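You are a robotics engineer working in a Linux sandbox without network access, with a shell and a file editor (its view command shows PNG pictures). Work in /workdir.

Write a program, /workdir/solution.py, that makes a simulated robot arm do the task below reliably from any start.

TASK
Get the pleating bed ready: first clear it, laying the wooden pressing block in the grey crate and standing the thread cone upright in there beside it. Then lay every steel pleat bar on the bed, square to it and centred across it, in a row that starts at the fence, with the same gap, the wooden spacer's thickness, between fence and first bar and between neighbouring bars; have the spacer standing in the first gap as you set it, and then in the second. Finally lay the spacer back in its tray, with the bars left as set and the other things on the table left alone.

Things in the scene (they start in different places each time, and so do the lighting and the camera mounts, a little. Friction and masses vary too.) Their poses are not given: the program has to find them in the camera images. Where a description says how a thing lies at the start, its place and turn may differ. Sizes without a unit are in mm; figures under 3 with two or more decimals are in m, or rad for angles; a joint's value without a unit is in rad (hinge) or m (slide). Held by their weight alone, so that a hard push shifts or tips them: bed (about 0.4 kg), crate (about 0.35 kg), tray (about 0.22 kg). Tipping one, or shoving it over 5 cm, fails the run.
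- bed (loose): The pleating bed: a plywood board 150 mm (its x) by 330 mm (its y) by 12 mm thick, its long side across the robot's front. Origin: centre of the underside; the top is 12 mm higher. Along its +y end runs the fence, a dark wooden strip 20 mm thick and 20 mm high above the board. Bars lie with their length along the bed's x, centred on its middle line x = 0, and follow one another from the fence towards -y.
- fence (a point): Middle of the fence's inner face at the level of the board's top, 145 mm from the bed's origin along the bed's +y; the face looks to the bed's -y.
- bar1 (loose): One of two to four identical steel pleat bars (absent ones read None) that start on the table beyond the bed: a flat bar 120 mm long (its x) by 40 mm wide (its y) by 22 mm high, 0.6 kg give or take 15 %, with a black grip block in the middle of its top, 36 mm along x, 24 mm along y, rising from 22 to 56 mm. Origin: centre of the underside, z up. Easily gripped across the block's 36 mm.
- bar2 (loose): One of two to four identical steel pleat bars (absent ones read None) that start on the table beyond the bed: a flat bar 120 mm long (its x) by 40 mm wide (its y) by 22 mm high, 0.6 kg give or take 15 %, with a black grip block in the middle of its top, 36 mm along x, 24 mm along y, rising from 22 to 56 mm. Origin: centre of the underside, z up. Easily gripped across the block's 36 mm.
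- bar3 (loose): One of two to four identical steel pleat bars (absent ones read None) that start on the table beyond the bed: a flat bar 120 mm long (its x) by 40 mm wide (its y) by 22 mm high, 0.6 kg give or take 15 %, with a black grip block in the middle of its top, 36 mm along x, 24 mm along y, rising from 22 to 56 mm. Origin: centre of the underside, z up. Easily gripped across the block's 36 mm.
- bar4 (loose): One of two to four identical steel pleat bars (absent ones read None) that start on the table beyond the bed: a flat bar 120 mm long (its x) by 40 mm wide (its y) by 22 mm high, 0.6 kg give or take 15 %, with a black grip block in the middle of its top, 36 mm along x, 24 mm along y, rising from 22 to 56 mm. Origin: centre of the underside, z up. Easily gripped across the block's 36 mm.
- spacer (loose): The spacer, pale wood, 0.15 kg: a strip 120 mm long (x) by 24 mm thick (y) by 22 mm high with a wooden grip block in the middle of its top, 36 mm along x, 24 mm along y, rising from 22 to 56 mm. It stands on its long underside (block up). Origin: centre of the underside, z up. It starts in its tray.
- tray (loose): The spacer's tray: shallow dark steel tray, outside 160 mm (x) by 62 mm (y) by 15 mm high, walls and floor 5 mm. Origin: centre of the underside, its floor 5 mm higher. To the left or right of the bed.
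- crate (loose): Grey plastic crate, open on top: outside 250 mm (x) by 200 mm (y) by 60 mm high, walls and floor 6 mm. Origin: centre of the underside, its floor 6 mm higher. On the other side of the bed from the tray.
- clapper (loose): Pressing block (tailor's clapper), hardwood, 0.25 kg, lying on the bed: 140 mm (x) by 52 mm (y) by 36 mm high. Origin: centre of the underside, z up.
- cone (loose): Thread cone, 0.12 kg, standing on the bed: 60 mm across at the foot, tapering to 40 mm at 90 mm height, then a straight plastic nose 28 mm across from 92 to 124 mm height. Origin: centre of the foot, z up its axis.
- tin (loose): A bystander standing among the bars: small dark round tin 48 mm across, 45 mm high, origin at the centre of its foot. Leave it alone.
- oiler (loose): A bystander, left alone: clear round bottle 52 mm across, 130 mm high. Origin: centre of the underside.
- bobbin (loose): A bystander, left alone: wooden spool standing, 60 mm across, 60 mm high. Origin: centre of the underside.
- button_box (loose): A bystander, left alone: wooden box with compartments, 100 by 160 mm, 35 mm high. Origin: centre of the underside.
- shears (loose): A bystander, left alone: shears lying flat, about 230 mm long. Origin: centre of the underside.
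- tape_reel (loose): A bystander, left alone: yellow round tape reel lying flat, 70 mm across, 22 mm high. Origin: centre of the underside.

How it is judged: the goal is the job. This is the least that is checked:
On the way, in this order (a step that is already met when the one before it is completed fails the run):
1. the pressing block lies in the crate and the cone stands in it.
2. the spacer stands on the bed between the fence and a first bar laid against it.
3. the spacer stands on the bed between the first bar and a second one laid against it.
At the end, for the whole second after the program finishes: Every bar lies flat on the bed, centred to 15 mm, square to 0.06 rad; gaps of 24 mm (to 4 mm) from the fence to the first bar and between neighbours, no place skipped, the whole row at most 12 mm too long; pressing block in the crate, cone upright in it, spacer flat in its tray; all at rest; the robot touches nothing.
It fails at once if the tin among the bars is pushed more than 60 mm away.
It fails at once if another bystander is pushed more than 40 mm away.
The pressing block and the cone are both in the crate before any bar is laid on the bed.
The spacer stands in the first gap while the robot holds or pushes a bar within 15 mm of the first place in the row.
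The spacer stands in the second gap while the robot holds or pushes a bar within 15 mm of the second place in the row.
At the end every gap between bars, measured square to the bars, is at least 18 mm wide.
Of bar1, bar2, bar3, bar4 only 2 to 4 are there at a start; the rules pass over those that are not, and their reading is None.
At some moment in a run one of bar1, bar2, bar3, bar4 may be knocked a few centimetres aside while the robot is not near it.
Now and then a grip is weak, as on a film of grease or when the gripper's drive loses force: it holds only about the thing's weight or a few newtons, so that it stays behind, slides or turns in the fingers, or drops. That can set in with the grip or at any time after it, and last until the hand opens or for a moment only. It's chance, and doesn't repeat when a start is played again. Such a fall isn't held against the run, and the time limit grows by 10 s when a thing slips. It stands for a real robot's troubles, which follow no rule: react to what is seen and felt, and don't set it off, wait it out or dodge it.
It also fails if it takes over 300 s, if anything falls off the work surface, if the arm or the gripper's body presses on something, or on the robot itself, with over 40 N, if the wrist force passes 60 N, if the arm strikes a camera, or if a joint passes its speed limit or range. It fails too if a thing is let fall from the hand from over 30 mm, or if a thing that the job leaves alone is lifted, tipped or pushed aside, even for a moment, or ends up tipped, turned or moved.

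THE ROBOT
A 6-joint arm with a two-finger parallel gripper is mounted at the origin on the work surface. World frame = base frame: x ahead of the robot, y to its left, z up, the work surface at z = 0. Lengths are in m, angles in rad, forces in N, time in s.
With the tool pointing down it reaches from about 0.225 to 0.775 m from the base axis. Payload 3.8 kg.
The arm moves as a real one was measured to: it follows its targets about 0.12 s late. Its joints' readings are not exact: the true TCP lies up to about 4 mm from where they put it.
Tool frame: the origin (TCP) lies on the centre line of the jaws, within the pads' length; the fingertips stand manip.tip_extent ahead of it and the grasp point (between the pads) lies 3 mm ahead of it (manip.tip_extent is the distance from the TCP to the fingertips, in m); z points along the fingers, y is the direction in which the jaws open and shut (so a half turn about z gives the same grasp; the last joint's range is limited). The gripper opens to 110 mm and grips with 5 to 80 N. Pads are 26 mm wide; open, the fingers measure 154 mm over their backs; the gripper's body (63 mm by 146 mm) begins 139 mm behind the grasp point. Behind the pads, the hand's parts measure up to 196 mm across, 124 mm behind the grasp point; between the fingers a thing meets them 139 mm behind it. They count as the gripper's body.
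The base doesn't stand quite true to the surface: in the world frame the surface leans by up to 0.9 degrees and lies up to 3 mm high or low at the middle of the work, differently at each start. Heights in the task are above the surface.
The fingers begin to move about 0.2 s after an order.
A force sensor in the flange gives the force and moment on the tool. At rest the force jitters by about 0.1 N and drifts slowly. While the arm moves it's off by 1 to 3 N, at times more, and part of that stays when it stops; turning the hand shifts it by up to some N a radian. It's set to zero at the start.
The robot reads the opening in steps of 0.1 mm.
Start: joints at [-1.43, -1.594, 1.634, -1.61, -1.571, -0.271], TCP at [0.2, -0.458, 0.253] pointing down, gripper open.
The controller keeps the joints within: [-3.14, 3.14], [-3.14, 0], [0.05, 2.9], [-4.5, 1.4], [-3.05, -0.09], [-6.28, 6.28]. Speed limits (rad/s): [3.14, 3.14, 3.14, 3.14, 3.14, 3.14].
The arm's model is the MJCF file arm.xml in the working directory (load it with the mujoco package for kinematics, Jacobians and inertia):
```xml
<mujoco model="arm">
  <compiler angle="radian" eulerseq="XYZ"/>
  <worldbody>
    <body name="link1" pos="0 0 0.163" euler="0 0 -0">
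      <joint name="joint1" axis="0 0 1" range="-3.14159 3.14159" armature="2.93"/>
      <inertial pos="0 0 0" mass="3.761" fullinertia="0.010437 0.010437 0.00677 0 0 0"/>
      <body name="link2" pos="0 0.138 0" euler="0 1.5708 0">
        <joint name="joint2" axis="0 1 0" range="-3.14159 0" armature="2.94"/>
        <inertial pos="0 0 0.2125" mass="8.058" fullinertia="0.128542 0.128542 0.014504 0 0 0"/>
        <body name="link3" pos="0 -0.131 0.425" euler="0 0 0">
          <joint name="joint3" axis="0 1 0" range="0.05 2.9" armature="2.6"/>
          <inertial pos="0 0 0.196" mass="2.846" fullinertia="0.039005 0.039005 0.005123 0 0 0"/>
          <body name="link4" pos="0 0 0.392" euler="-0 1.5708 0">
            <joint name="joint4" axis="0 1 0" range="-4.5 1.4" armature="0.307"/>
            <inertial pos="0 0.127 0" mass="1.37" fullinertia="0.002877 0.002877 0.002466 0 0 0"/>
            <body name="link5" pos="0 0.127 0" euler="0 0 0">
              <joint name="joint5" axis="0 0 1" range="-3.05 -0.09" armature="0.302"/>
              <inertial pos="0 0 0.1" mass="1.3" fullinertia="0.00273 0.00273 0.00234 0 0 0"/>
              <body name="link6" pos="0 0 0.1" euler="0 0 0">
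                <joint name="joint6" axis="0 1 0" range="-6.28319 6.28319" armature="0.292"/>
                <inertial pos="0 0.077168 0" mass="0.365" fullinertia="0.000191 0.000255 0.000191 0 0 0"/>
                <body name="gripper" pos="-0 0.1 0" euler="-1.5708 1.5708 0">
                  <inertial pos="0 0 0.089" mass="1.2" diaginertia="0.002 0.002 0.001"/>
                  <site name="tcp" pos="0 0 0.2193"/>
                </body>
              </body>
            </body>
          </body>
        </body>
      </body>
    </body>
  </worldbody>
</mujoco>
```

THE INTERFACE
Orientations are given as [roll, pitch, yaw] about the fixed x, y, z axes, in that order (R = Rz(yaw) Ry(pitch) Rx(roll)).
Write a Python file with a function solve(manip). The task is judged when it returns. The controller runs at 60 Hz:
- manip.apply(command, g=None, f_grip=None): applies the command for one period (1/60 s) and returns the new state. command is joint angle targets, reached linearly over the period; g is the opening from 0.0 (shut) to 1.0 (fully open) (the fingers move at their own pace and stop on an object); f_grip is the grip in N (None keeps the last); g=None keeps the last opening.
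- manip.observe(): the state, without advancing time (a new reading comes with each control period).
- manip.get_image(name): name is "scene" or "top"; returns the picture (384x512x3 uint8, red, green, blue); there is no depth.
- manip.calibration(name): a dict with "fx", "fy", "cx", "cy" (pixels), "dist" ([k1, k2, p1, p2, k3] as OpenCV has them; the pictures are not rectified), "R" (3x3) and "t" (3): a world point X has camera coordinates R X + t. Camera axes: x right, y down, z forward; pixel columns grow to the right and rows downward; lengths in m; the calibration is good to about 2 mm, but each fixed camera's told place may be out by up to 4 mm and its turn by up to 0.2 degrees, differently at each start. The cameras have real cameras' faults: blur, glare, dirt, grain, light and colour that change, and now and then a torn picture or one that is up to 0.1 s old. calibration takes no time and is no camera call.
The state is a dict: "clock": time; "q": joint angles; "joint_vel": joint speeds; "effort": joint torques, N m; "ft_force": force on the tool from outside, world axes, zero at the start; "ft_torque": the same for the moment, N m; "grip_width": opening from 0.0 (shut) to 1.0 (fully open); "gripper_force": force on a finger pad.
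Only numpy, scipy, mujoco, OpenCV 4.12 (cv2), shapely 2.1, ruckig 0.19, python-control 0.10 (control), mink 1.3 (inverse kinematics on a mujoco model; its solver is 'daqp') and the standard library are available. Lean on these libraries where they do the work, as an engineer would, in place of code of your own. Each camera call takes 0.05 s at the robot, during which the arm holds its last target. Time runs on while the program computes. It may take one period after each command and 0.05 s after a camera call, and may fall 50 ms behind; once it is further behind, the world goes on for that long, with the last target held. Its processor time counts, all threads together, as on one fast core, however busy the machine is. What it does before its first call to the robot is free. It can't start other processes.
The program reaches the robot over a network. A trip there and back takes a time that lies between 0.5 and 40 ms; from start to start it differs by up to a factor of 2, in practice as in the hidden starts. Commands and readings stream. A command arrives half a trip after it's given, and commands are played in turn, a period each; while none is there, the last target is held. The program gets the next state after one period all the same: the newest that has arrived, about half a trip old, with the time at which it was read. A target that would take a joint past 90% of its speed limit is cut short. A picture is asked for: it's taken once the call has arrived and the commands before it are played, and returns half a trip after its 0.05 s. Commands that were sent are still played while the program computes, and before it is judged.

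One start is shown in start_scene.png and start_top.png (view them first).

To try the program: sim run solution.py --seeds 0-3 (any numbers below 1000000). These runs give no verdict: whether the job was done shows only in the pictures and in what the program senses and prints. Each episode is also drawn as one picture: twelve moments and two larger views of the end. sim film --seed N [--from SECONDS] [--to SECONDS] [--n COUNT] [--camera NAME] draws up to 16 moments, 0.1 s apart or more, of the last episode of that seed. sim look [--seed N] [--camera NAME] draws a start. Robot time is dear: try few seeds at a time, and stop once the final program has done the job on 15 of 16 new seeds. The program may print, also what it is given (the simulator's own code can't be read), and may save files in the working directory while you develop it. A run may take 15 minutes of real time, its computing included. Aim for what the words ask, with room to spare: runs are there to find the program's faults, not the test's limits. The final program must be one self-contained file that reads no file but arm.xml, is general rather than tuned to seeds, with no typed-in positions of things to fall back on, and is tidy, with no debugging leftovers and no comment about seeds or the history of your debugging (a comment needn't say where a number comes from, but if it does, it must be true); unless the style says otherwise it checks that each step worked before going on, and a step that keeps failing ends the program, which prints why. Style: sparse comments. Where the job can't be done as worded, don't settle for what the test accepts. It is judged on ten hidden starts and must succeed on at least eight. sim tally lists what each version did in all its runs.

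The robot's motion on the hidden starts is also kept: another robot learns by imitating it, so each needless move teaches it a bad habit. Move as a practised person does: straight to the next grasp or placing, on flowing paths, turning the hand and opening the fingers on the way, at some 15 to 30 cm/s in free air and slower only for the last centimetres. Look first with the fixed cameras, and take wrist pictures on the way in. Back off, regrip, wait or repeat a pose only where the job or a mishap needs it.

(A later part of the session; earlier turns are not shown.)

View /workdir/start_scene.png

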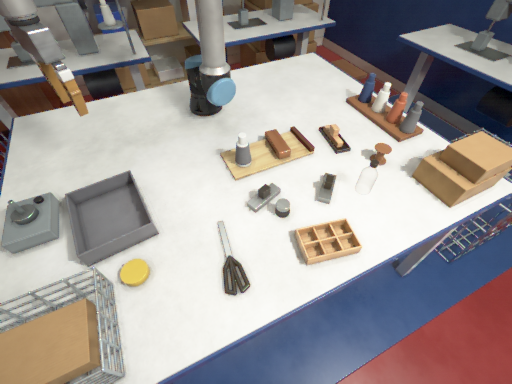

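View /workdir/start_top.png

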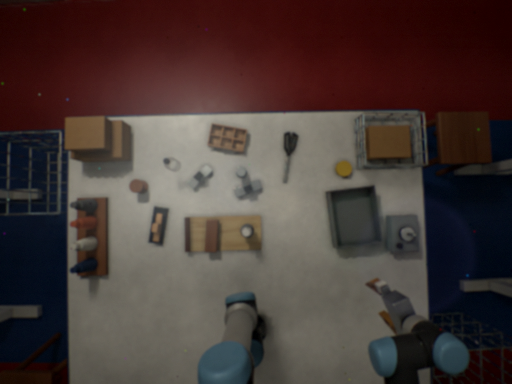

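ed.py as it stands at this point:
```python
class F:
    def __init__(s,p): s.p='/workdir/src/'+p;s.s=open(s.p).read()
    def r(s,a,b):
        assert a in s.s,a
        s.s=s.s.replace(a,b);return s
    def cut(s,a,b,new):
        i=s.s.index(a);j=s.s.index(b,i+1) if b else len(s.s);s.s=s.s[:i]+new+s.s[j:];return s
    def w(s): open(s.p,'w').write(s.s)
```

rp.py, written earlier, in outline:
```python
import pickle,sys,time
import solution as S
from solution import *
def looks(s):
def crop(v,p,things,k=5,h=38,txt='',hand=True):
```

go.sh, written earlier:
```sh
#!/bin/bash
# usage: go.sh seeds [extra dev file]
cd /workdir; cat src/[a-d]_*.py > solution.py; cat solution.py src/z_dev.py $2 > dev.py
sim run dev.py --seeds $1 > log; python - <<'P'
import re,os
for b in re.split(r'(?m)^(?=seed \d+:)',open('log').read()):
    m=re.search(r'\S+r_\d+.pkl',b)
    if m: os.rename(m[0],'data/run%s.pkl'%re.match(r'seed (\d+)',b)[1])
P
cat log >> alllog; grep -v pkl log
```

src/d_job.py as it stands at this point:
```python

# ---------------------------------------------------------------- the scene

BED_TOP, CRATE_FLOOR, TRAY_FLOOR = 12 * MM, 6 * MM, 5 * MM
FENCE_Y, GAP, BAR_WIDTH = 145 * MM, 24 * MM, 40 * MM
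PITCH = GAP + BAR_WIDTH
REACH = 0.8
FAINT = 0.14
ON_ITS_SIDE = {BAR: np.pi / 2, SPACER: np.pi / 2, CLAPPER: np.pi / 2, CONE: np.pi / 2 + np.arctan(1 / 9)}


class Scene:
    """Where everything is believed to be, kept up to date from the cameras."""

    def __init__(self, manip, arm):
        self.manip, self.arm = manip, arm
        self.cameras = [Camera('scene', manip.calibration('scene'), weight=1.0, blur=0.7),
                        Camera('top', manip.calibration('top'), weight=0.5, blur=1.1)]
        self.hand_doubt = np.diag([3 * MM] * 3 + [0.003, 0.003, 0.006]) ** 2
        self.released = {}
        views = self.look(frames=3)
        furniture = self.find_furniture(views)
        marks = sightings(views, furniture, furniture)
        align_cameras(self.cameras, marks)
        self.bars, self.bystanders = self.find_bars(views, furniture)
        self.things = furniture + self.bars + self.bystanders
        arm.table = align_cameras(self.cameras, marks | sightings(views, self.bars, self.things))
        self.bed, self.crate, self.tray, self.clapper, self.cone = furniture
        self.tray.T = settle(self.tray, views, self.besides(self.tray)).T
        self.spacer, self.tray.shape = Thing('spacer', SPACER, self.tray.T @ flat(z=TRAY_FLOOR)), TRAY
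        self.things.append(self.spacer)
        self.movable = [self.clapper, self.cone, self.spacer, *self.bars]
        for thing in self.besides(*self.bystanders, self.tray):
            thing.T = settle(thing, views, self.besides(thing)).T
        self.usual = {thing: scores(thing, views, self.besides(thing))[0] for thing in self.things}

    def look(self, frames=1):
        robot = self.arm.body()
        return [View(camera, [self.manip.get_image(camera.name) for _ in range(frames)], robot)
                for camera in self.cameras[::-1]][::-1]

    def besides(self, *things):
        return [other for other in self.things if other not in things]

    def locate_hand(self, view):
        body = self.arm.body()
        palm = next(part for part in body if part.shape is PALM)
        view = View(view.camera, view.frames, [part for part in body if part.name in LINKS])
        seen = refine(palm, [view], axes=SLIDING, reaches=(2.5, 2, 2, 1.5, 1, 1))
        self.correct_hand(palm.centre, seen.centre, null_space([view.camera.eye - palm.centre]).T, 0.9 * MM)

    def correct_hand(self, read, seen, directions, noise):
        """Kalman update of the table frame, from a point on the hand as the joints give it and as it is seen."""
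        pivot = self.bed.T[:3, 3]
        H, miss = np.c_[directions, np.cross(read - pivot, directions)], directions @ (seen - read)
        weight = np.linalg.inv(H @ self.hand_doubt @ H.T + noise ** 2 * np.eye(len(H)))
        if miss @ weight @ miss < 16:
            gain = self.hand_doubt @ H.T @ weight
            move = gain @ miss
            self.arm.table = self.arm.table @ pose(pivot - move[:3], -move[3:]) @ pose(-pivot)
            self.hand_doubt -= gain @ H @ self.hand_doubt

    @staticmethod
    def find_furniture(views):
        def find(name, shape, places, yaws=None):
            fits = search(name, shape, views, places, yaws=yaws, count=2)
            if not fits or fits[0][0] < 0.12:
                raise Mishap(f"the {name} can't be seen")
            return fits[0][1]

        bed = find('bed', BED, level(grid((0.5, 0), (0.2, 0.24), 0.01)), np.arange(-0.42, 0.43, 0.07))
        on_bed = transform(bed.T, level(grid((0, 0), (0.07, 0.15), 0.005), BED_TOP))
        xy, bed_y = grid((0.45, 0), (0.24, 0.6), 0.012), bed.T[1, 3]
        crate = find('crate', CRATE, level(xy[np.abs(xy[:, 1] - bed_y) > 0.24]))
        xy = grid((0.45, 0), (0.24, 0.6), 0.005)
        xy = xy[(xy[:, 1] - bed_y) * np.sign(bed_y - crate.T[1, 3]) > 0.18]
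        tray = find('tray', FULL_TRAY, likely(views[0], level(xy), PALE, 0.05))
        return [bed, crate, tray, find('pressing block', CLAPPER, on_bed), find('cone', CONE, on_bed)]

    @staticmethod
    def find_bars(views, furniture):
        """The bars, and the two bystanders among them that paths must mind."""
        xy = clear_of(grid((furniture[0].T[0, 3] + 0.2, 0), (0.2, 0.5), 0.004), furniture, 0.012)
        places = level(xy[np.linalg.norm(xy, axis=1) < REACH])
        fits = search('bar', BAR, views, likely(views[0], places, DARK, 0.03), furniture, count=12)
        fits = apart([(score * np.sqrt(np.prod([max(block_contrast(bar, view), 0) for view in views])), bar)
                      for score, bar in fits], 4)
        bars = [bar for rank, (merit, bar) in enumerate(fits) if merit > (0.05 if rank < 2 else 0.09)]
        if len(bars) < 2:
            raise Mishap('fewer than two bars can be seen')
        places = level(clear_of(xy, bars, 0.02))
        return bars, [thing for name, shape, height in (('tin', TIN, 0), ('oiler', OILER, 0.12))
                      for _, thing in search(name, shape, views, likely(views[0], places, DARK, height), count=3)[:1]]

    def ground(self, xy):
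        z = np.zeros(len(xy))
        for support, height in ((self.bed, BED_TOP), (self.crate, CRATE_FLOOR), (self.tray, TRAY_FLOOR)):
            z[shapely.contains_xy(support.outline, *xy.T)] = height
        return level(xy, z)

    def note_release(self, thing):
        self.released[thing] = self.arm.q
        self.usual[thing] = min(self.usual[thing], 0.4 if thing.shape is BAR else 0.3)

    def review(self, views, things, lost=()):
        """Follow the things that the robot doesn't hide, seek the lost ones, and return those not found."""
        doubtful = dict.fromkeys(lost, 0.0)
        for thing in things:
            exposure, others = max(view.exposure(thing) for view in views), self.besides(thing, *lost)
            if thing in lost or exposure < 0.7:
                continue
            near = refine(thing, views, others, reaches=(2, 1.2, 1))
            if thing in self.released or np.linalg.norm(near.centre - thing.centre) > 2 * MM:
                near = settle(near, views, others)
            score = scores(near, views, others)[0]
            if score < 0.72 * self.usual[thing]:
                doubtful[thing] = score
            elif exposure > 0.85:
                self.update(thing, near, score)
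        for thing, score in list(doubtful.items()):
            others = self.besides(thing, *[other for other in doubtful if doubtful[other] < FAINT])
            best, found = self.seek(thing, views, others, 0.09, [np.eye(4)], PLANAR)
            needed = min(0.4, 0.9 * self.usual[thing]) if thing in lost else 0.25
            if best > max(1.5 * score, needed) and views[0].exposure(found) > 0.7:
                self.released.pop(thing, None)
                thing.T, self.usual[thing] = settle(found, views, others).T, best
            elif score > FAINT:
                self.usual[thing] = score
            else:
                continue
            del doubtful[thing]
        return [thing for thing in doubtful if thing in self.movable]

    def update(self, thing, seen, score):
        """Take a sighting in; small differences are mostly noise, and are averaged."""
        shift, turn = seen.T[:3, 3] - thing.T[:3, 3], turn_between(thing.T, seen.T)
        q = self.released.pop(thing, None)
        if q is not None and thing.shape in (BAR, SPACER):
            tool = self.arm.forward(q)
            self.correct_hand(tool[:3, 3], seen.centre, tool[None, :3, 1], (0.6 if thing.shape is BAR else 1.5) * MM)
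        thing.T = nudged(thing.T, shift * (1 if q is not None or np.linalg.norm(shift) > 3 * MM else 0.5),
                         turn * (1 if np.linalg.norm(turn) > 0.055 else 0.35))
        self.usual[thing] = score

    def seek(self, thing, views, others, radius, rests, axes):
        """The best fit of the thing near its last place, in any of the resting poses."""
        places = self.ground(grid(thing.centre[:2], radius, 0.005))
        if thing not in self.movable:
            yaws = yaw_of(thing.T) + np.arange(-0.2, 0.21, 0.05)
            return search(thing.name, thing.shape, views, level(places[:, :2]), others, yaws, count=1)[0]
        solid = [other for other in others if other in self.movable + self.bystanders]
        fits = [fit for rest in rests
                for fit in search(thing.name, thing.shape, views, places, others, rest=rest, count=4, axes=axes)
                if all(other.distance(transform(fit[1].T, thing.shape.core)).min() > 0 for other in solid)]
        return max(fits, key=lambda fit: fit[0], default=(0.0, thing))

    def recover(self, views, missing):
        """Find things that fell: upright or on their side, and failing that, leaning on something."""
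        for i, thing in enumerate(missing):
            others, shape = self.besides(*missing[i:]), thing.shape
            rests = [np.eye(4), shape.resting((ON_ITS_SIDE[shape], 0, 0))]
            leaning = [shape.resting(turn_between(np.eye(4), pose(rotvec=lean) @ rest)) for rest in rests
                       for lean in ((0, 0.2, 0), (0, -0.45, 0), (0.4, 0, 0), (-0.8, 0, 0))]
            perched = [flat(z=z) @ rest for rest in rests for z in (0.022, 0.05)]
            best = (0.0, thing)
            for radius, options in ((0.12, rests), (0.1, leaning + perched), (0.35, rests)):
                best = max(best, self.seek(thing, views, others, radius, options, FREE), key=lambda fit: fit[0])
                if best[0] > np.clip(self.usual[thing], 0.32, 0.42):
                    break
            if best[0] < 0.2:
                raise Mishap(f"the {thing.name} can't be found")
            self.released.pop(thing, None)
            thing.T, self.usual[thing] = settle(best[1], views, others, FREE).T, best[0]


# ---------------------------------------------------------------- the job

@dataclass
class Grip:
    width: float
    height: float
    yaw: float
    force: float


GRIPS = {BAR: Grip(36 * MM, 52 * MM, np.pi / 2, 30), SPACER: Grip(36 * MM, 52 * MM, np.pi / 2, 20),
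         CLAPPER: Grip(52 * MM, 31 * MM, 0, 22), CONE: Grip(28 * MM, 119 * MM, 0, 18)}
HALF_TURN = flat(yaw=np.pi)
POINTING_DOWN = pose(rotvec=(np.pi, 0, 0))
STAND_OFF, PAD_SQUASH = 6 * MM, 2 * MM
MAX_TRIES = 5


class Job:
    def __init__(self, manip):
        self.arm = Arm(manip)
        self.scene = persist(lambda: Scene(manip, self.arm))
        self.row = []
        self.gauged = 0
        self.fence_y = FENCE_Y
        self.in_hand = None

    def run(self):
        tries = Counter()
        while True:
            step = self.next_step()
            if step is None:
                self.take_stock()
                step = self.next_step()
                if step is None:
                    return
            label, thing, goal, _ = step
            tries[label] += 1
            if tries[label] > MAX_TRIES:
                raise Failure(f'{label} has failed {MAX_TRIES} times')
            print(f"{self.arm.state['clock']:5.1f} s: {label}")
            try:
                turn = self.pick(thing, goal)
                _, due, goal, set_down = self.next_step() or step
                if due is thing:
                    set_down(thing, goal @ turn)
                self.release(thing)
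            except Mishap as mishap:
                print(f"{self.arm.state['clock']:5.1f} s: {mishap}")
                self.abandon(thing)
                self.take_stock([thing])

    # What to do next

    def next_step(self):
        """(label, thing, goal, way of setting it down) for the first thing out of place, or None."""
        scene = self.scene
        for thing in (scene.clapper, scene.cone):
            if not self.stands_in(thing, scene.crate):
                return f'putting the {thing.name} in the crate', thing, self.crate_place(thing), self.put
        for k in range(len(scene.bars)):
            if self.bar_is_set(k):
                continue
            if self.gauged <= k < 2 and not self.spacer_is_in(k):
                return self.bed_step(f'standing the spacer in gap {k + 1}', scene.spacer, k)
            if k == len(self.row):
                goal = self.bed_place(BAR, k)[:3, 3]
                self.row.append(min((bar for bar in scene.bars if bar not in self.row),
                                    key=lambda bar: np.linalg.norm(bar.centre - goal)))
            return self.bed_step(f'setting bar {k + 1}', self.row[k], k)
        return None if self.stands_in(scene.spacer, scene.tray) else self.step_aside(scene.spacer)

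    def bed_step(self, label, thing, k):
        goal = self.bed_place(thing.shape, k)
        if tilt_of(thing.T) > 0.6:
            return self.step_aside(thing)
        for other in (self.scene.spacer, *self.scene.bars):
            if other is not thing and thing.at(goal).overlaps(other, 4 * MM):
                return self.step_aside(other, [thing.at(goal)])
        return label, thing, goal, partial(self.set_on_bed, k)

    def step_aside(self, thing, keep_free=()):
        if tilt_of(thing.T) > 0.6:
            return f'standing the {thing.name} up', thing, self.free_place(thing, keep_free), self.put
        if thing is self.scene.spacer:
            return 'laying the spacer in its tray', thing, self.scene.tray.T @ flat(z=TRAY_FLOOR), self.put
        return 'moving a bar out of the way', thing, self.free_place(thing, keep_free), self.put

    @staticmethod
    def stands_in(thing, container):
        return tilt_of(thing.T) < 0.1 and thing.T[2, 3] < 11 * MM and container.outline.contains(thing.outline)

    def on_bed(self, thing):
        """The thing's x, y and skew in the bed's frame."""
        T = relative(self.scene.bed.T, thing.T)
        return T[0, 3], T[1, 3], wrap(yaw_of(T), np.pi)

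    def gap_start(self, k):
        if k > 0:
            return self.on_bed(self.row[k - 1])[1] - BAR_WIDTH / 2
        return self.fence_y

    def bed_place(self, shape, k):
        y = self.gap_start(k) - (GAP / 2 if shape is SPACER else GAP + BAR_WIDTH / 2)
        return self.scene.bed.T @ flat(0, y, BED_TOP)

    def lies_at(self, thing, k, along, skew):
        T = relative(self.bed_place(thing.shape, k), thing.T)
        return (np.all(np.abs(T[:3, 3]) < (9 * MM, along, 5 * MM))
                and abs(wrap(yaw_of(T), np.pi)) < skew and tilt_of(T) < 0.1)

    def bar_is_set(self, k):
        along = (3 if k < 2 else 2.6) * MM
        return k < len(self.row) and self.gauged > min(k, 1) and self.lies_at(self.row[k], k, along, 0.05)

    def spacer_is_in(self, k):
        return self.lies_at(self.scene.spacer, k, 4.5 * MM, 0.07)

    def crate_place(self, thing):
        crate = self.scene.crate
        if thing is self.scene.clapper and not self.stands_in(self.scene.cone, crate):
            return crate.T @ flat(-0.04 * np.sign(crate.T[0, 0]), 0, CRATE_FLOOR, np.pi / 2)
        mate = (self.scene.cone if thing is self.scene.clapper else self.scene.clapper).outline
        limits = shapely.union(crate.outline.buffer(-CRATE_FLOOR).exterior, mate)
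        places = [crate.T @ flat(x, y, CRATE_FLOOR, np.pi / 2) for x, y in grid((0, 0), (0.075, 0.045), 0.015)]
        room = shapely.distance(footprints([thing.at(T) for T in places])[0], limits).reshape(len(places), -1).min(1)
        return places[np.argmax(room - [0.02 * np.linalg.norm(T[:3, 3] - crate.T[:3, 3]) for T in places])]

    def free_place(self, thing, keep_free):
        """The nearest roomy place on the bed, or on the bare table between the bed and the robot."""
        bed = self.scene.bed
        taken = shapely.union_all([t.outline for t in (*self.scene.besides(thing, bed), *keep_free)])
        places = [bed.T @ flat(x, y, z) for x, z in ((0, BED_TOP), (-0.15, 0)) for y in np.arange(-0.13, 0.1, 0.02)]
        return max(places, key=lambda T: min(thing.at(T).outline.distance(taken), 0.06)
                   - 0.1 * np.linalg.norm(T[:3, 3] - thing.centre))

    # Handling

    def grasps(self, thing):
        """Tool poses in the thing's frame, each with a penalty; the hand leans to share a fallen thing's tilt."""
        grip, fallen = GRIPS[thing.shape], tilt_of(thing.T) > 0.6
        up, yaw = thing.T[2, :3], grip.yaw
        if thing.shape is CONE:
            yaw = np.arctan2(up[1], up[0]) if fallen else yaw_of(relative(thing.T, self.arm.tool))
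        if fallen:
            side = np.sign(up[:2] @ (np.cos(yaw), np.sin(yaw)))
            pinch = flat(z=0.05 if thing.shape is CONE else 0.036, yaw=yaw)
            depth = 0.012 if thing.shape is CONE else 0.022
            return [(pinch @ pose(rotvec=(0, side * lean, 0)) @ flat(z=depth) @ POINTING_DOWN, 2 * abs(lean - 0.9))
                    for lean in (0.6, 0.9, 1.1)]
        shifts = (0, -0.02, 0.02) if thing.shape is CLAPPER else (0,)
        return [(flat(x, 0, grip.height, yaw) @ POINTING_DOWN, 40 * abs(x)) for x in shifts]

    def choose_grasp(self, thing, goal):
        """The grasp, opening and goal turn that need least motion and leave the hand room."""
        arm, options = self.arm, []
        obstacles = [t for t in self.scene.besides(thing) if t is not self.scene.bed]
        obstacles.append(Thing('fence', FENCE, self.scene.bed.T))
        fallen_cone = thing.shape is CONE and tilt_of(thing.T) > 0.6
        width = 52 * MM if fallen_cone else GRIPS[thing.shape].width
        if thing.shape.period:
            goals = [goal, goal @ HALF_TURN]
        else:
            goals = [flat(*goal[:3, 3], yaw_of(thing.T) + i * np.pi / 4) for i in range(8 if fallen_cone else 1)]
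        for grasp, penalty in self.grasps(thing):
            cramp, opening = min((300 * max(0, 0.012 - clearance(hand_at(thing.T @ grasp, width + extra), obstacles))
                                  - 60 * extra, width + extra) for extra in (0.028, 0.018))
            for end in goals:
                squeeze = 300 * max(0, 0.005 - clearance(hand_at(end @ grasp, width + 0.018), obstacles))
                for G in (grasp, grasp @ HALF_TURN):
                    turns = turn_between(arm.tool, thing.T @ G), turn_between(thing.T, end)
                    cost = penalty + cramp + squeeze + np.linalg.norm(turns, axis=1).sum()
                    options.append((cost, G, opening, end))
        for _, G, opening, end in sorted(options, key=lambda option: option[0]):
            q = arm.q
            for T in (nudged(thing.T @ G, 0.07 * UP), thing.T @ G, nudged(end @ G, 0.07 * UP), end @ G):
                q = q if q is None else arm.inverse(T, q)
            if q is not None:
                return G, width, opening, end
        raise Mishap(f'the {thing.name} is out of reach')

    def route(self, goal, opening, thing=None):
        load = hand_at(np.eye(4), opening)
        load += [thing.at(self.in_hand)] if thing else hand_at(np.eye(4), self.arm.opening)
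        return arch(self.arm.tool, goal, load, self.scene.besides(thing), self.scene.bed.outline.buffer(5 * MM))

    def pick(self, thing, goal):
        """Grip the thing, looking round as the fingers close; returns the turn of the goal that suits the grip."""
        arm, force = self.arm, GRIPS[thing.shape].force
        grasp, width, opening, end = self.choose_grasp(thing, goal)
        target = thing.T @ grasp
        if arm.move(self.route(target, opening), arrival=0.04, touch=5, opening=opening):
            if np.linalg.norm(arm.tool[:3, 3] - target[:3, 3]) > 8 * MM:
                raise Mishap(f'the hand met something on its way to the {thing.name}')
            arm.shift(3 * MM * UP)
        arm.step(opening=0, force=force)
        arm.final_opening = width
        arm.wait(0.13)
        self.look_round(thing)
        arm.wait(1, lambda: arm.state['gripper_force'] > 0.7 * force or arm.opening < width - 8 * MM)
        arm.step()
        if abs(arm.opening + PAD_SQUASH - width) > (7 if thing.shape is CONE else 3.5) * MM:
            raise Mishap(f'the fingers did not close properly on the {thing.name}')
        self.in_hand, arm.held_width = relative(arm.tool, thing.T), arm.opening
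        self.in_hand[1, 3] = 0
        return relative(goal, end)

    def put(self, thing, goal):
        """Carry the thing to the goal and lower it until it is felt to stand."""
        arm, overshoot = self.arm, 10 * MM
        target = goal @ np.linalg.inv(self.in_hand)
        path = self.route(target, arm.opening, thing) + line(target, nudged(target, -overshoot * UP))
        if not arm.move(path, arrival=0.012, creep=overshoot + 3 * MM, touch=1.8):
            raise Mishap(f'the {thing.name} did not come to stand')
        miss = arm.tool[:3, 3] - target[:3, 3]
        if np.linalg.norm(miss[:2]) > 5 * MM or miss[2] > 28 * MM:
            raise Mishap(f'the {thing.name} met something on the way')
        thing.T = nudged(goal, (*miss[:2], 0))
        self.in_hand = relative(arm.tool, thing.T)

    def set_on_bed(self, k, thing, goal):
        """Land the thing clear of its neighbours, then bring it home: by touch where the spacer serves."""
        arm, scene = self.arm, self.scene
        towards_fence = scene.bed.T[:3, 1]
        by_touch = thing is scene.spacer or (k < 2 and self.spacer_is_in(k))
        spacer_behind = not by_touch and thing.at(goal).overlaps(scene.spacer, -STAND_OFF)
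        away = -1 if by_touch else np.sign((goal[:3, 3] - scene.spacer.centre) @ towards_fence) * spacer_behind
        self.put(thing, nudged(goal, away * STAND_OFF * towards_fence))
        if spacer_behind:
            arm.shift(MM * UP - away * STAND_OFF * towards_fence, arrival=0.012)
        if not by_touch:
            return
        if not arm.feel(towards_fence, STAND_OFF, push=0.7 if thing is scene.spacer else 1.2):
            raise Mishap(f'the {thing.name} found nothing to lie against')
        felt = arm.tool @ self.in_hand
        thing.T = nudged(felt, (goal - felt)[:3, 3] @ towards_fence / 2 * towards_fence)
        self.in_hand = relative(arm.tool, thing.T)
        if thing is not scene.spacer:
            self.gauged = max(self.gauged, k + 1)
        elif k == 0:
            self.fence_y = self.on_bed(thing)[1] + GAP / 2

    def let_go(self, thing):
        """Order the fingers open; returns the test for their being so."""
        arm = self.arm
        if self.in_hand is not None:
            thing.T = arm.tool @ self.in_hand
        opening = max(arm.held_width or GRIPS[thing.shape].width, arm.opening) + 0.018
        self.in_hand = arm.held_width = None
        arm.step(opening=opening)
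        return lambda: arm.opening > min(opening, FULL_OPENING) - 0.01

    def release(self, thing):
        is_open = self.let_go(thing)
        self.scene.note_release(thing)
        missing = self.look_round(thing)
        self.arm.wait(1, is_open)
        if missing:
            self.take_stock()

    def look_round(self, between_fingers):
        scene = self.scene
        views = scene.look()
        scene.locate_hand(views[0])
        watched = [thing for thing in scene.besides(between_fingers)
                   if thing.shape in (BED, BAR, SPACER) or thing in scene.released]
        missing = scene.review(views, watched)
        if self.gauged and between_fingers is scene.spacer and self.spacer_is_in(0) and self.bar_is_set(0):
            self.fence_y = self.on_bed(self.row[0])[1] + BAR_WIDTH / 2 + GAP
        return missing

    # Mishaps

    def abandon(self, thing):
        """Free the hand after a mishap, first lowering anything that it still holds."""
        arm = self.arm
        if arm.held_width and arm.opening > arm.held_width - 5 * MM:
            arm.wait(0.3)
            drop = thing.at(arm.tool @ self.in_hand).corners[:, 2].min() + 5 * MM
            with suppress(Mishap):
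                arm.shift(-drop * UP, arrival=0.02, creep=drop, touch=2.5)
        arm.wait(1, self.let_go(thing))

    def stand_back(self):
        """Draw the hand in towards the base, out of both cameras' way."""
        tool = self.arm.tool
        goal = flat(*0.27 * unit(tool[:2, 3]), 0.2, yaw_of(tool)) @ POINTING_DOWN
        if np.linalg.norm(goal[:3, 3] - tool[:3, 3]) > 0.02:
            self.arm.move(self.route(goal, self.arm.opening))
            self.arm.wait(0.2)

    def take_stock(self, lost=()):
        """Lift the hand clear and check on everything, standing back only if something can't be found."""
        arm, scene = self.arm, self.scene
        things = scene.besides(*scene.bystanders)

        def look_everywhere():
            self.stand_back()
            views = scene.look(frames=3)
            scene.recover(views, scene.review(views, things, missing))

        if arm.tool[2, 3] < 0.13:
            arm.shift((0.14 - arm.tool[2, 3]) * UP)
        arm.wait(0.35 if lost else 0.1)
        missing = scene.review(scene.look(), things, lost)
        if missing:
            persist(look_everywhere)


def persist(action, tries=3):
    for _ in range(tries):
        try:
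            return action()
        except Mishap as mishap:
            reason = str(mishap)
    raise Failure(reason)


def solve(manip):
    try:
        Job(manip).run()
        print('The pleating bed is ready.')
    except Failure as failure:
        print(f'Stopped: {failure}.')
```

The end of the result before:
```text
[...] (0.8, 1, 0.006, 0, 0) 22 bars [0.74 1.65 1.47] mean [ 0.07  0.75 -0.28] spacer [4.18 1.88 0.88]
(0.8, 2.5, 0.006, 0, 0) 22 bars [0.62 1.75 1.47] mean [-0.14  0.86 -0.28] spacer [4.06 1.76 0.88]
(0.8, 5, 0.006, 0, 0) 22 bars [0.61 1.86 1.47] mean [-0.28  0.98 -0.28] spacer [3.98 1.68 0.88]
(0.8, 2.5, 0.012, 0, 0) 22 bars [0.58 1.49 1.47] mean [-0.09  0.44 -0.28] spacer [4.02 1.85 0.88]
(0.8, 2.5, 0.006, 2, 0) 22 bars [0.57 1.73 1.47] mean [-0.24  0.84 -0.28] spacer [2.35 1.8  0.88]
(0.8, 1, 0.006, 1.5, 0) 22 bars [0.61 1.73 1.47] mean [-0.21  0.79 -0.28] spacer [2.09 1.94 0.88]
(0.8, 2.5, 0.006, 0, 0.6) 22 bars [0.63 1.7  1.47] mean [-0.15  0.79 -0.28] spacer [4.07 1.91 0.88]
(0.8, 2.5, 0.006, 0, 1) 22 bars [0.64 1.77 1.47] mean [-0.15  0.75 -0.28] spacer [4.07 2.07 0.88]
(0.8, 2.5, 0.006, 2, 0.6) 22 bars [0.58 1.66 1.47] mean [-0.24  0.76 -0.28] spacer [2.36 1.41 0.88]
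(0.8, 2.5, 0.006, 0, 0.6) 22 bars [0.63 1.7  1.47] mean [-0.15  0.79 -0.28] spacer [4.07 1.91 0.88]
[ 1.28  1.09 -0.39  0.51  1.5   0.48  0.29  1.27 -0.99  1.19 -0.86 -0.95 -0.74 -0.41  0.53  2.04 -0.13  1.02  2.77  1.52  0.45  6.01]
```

```bash
cd /workdir; python - <<'E'
from ed import F
f=F('d_job.py')
f.r("[0.003, 0.003, 0.006]","[0.005, 0.005, 0.012]").r("@ miss < 16","@ miss < 25").r("(0.6 if thing.shape is BAR else 1.5)","(0.7 if thing.shape is BAR else 1.2)")
f.cut("    def locate_hand","    def correct_hand",'''    def locate_hand(self, views):
        """Match the arm's readings to the palm as seen; the match matters most over the bed."""
        for view in views:
            body = self.arm.body()
            palm = next(part for part in body if part.shape is PALM)
            view = View(view.camera, view.frames, [part for part in body if part.name in LINKS])
            seen = refine(palm, [view], axes=SLIDING, reaches=(2.5, 2, 2, 1.5, 1, 1))
            noise = 0.9 * MM / view.camera.weight + 0.01 * np.sum((palm.centre - self.bed.centre)[:2] ** 2)
            self.correct_hand(palm.centre, seen.centre, null_space([view.camera.eye - palm.centre]).T, noise)

''')
f.cut("        felt = arm.tool @","    def let_go",'''        if thing is not scene.spacer:
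            self.gauged = max(self.gauged, k + 1)
        self.in_hand = relative(arm.tool, goal)

''')
f.cut("    def look_round","    # Mishaps",'''    def look_round(self, between_fingers):
        scene = self.scene
        views = scene.look()
        scene.locate_hand(views)
        if between_fingers is scene.spacer and not self.row:
            scene.bed.T = settle(scene.bed, views, scene.besides(scene.bed)).T
        missing = scene.review(views, [thing for thing in scene.besides(between_fingers)
                                       if thing.shape in (BAR, SPACER) or thing in scene.released])
        if self.gauged and self.spacer_is_in(0):
            # The first bar was set by touch, so it marks the fence better than the bed's own outline does.
            fence_y = self.on_bed(self.row[0]) + BAR_WIDTH / 2 + GAP
            if -3 * MM < fence_y - FENCE_Y < 6 * MM:
                self.fence_y = FENCE_Y + 0.75 * (fence_y - FENCE_Y)
        return missing

''')
f.cut("    def on_bed","    def gap_start",'''    def on_bed(self, thing):
        return self.scene.bed.local(thing.T[:3, 3])[1]

''').r("self.on_bed(self.row[k - 1])[1]","self.on_bed(self.row[k - 1])").r("on_bed(self, thing)","row_position(self, thing)").r("self.on_bed(","self.row_position(")
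f.cut("    def lies_at","    def crate_place",'''    def lies_at(self, thing, k, across, along, skew):
        T = relative(self.bed_place(thing.shape, k), thing.T)
        return (np.all(np.abs(T[:3, 3]) < (across, along, 5 * MM))
                and abs(wrap(yaw_of(T), np.pi)) < skew and tilt_of(T) < 0.1)

    def bar_is_set(self, k):
        return (k < len(self.row) and self.gauged > min(k, 1)
                and self.lies_at(self.row[k], k, across=9 * MM, along=2.8 * MM, skew=0.045))

    def spacer_is_in(self, k):
        return self.lies_at(self.scene.spacer, k, across=16 * MM, along=5 * MM, skew=0.08)

''')
f.r('''        return [thing for thing in doubtful if thing in self.movable]

''','''        if upset:
            self.follow_furniture(views)
        return list(doubtful)

    def follow_furniture(self, views):
        for thing in (self.bed, self.crate, self.tray):
            others = self.besides(thing)
            if max(view.exposure(thing) for view in views) > 0.7:
                seen = settle(thing, views, others)
                if scores(seen, views, others)[0] < 0.6 * self.usual[thing]:
                    places, yaws = level(grid(thing.T[:2, 3], 0.05, 0.004)), np.arange(-0.2, 0.21, 0.04)
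                    seen = search(thing.name, thing.shape, views, places, others, yaw_of(thing.T) + yaws)[0][1]
                    seen = settle(seen, views, others)
                if (np.linalg.norm(seen.corners - thing.corners, axis=1).mean() > 2.5 * MM
                        and scores(seen, views, others)[0] > 1.05 * scores(thing, views, others)[0]):
                    thing.T = seen.T

''')
f.r("        for thing, score in list(doubtful.items()):","        upset = any(score < FAINT for score in doubtful.values())\n        for thing, score in list(doubtful.items()):")
f.cut("        if thing not in self.movable:\n            yaws","        solid =","")
f.r("        things = scene.besides(*scene.bystanders)\n","").r("scene.review(views, things, missing)","scene.review(views, scene.movable, missing)").r("scene.look(), things, lost","scene.look(), scene.movable, lost")
f.w()
E
./go.sh 100-103
```

```text
seed 100: ran (51.88 s, 3.04 s of it while the program computed)
  peaks (forces smoothed over 0.04 s; joint_speed as a share of its limit): {'wrist_N': 15.93, 'joint_speed': 0.6}
  printed:
      0.0 s: putting the pressing block in the crate
          hand [-0.04 -3.08  1.75]
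          touch dz 4.1
          hand [ 2.38  0.03 -1.11]
      8.8 s: putting the cone in the crate
          seek bar 0.09 now 0.00 found 0.37 [33.68 13.77  0.  ] tilt 0.00
          bed0[ 0.1  3.4 -0. ] pres3[ 0.6 -1.8  1.3] bar7[32.  12.3 -0.4]
     15.2 s: standing the spacer in gap 1
          touch dz 2.5
          felt True 6.8
          hand [ 1.61 -0.34  0.71]
     23.7 s: setting bar 1
          touch dz 2.9
          felt True 6.9
     29.1 s: standing the spacer in gap 2
          bar5[-3.4  0.2 -0.4]
          felt True 4.8
     33.1 s: setting bar 2
          spac10[-1.9 -0.6  0.4]
          touch dz 4.4
          felt True 3.3
     38.7 s: setting bar 3
          bar7[-1.6 -0.6 -0.8]
     44.2 s: laying the spacer in its tray
    The pleating bed is ready.
      fence 144.9
      END scene gaps [24.46 24.81 22.19] x [-4.86 -2.45 -1.36] yaw% [-1.15 -1.38  1.71] bed [0.5  0.08] -0.001
      END top gaps [22.41 25.43 22.35] x [-3.27 -0.91  0.24] yaw% [-2.39 -1.5   0.51] bed [ 0.22 -2.3 ] -0.002
seed 101: ran (57.45 s, 3.61 s of it while the program computed)
  peaks (forces smoothed over 0.04 s; joint_speed as a share of its limit): {'wrist_N': 11.6, 'joint_speed': 0.59}
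  printed:
      0.0 s: putting the pressing block in the crate
          touch dz -2.1
      9.5 s: putting the cone in the crate
          seek bar 0.09 now 0.41 found 0.41 [ 0.02 -0.2   0.  ] tilt 0.00
          pres3[4.6 7.5 0.4]
     14.5 s: standing the spacer in gap 1
          hand [ 1.52  0.21 -0.14]
          cone4[-0.3  1.6  0. ]
          felt True 4.7
     22.5 s: setting bar 1
          felt True 4.2
     27.3 s: standing the spacer in gap 2
          felt True 5.1
     31.5 s: setting bar 2
          felt True 8.1
     37.2 s: setting bar 3
          seek bar 0.09 now 0.00 found 0.49 [-41.23 -19.93  -0.  ] tilt 0.00
          bar6[-41.1 -19.9   3.9]
     39.8 s: setting bar 2
          bar5[-1.1 -1.8  0.1]
          felt True 6.1
     44.9 s: setting bar 3
     49.7 s: laying the spacer in its tray
          spac10[ 2.8 -0.8 -0.1]
    The pleating bed is ready.
      fence 144.6
      END scene gaps [25.06 24.16 24.17] x [-0.43 -1.24 -0.61] yaw% [-0.88 -0.12 -0.49] bed [0.27 0.34] -0.004
      END top gaps [25.26 24.7  23.69] x [-0.26 -1.29 -0.95] yaw% [-1.73 -0.63 -1.83] bed [ 1.07 -0.05] 0.002
seed 102: ran (45.38 s, 2.88 s of it while the program computed)
  peaks (forces smoothed over 0.04 s; joint_speed as a share of its limit): {'wrist_N': 10.69, 'joint_speed': 0.53}
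  printed:
      0.0 s: putting the pressing block in the crate
          hand [-3.03  0.25 -0.91]
          hand [ 3.27 -1.21  1.3 ]
      7.7 s: putting the cone in the crate
          hand [ 2.05 -0.8   1.09]
          pres3[ 6.5 -3.9  0.1]
          seek bar 0.09 now 0.02 found 0.51 [33.38 26.87  0.  ] tilt 0.00
          bar6[33.2 27.2  0.1]
     13.8 s: standing the spacer in gap 1
          cone4[-1.2  3.4  0. ]
          felt True 2.7
     21.9 s: setting bar 1
          felt True 8.6
     28.1 s: standing the spacer in gap 2
          bar6[-1.8 -0.  -0.3]
          felt True 4.3
     32.0 s: setting bar 2
          felt True 8.8
     38.1 s: laying the spacer in its tray
          bar5[-2.4  1.2 -0.2]
          spac9[ 2.5 -1.4 -0.3]
    The pleating bed is ready.
      fence 144.9
      END scene gaps [24.9  23.44] x [-2.07 -2.24] yaw% [-0.43 -0.66] bed [-0.07  0.42] -0.002
      END top gaps [24.58 24.14] x [-2.79 -2.38] yaw% [-1.59 -1.79] bed [ 2.61 -1.12] 0.003
seed 103: ran (49.05 s, 3.12 s of it while the program computed)
  peaks (forces smoothed over 0.04 s; joint_speed as a share of its limit): {'wrist_N': 8.68, 'joint_speed': 0.55}
  printed:
      0.0 s: putting the pressing block in the crate
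          hand [-0.03 -1.83  1.02]
          hand [ 2.11 -0.17 -0.72]
      8.5 s: putting the cone in the crate
          pres3[ 6.5 -8.4  0.8]
     15.4 s: standing the spacer in gap 1
          cone4[ 2.6 -5.2  0. ]
          felt True 11.4
          seek bar 0.09 now 0.12 found 0.40 [  9.69 -27.77   0.  ] tilt 0.00
          bar6[ 10.2 -28.1   1.4]
     26.0 s: setting bar 1
          bar6[ 2.3 -8.5 -0.1]
          felt True 6.4
     31.4 s: standing the spacer in gap 2
          felt True 5.2
     35.5 s: setting bar 2
          seek bar 0.09 now 0.28 found 0.22 [-16.06  21.1    0.  ] tilt 0.00
          felt True 7.5
     41.9 s: laying the spacer in its tray
          spac9[-1.1  4.  -0.1]
    The pleating bed is ready.
      fence 144.6
      END scene gaps [24.36 22.93] x [ 1.23 -0.36] yaw% [ 0.85 -0.42] bed [-0.15 -0.44] -0.000
      END top gaps [23.75 22.58] x [ 1.52 -0.62] yaw% [ 0.86 -1.63] bed [-0.77 -1.08] 0.005
seed 100 drawn, picture: /workdir/pics/film_72_100.png
seed 101 drawn, picture: /workdir/pics/film_72_101.png
seed 102 drawn, picture: /workdir/pics/film_72_102.png
seed 103 drawn, picture: /workdir/pics/film_72_103.png
4 run
```

View /workdir/pics/film_72_103.png

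```bash
cd /workdir; cat > t13.py <<'E'
from rp import *
I=[]
for s in sys.argv[1].split(','):
  L=list(looks(s));print(s,'table',L[0][1].table[2]*1e3,'final corr',relative(L[0][1].table,L[-1][1].table)[:3,:3][[2,0,1],[1,2,0]]*1e3,(transform(relative(L[0][1].table,L[-1][1].table),np.array([.5,0,0]))-(.5,0,0))*1e3)
  for t,a,V,T in L[:5]:
    body=a.body();p=body[2];o=''
    for v in V:
        u=refine(p,[View(v.camera,v.frames,body[5:])],axes=SLIDING,reaches=(2.5,2,2,1.5,1,1));o+=str((u.T-p.T)[:2,3]*1e3)
        I.append(crop(View(v.camera,v.frames,body[5:]),p.centre,[u],hand=False))
    print('  ',a.tool[:3,3],o)
sheet(I[:20],4)
E
python t13.py 103,102,100,101
```

View /workdir/pics/z.png

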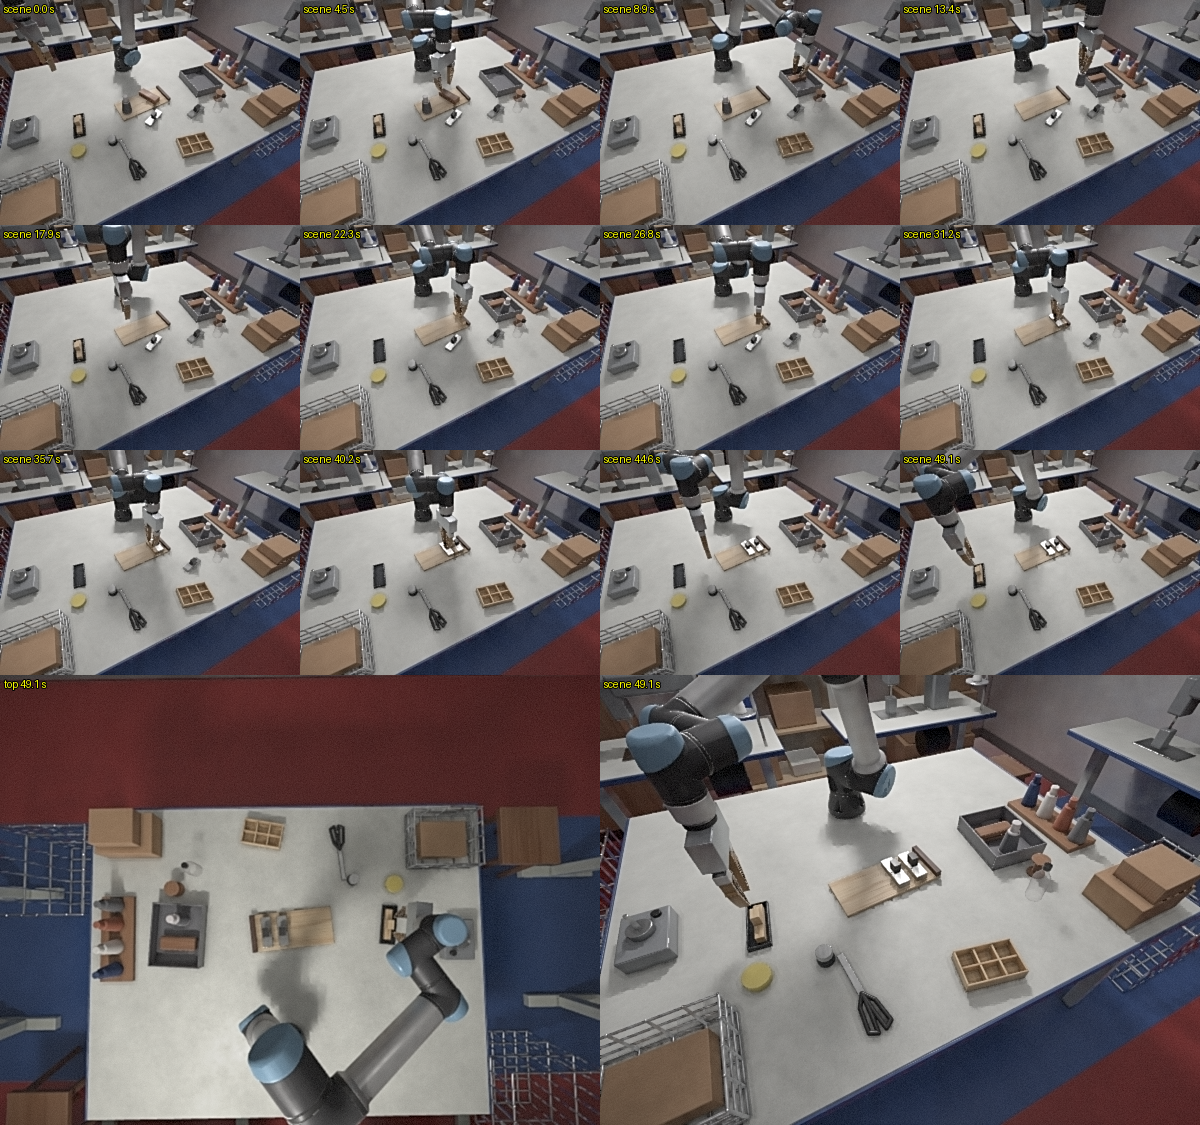

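```text
103 table [  0.8    5.05 999.99  -1.07] final corr [-0.58  0.59  5.81] [-0.54  2.59 -1.04]
   [0.43 0.03 0.04] [-1.65 -1.4 ][ 0.47 -2.41]
   [0.4  0.43 0.04] [ 4.8  -3.12][ 3.45 -1.72]
   [ 0.48 -0.14  0.13] [0.49 0.26][-0.18 -1.32]
   [0.5  0.42 0.12] [ 1.83 -3.74][ 0.28 -1.37]
   [ 0.46 -0.41  0.06] [0.19 2.25][-0.    2.47]
102 table [ -9.24  11.07 999.9    5.61] final corr [-4.86 -6.37  6.14] [ 0.54  1.39 -3.03]
   [ 0.46 -0.19  0.04] [-2.73 -1.75][-3.03  6.95]
   [ 0.37 -0.47  0.04] [-0.18 -1.18][ 5.93 -4.66]
   [ 0.47 -0.04  0.13] [ 0.07 -2.29][6.23 1.  ]
   [ 0.47 -0.47  0.13] [2.6 0.5][ 2.1  -2.98]
   [0.4  0.42 0.06] [-0.66  0.81][ 5.18 -1.06]
100 table [  3.17  -4.95 999.98  -1.61] final corr [ 0.14 -5.35  7.19] [ 0.06  3.73 -1.04]
   [ 0.5  -0.18  0.04] [-2.66 -2.72][-5.06  4.02]
   [0.42 0.38 0.04] [ 5.78 -3.16][ 3.21 -1.62]
   [ 0.47 -0.07  0.13] [ 1.31 -0.65][ 0.77 -2.06]
   [0.5  0.42 0.13] [ 3.37 -4.59][-0.74 -0.19]
   [ 0.52 -0.39  0.06] [0.47 1.1 ][-2.17  1.91]
101 table [  5.47  -7.12 999.96  -3.66] final corr [-0.27  3.02  2.87] [-0.79  0.45 -0.75]
   [ 0.55 -0.05  0.04] [-3.18  0.54][-0.5   3.71]
   [ 0.32 -0.39  0.04] [3.52 0.6 ][ 1.33 -0.28]
   [ 0.55 -0.2   0.13] [ 1.56 -1.58][-0.05 -2.32]
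   [ 0.42 -0.39  0.12] [0.75 0.65][ 2.02 -1.7 ]
   [0.37 0.37 0.06] [3.09 0.17][ 5.4 -2.9]
```

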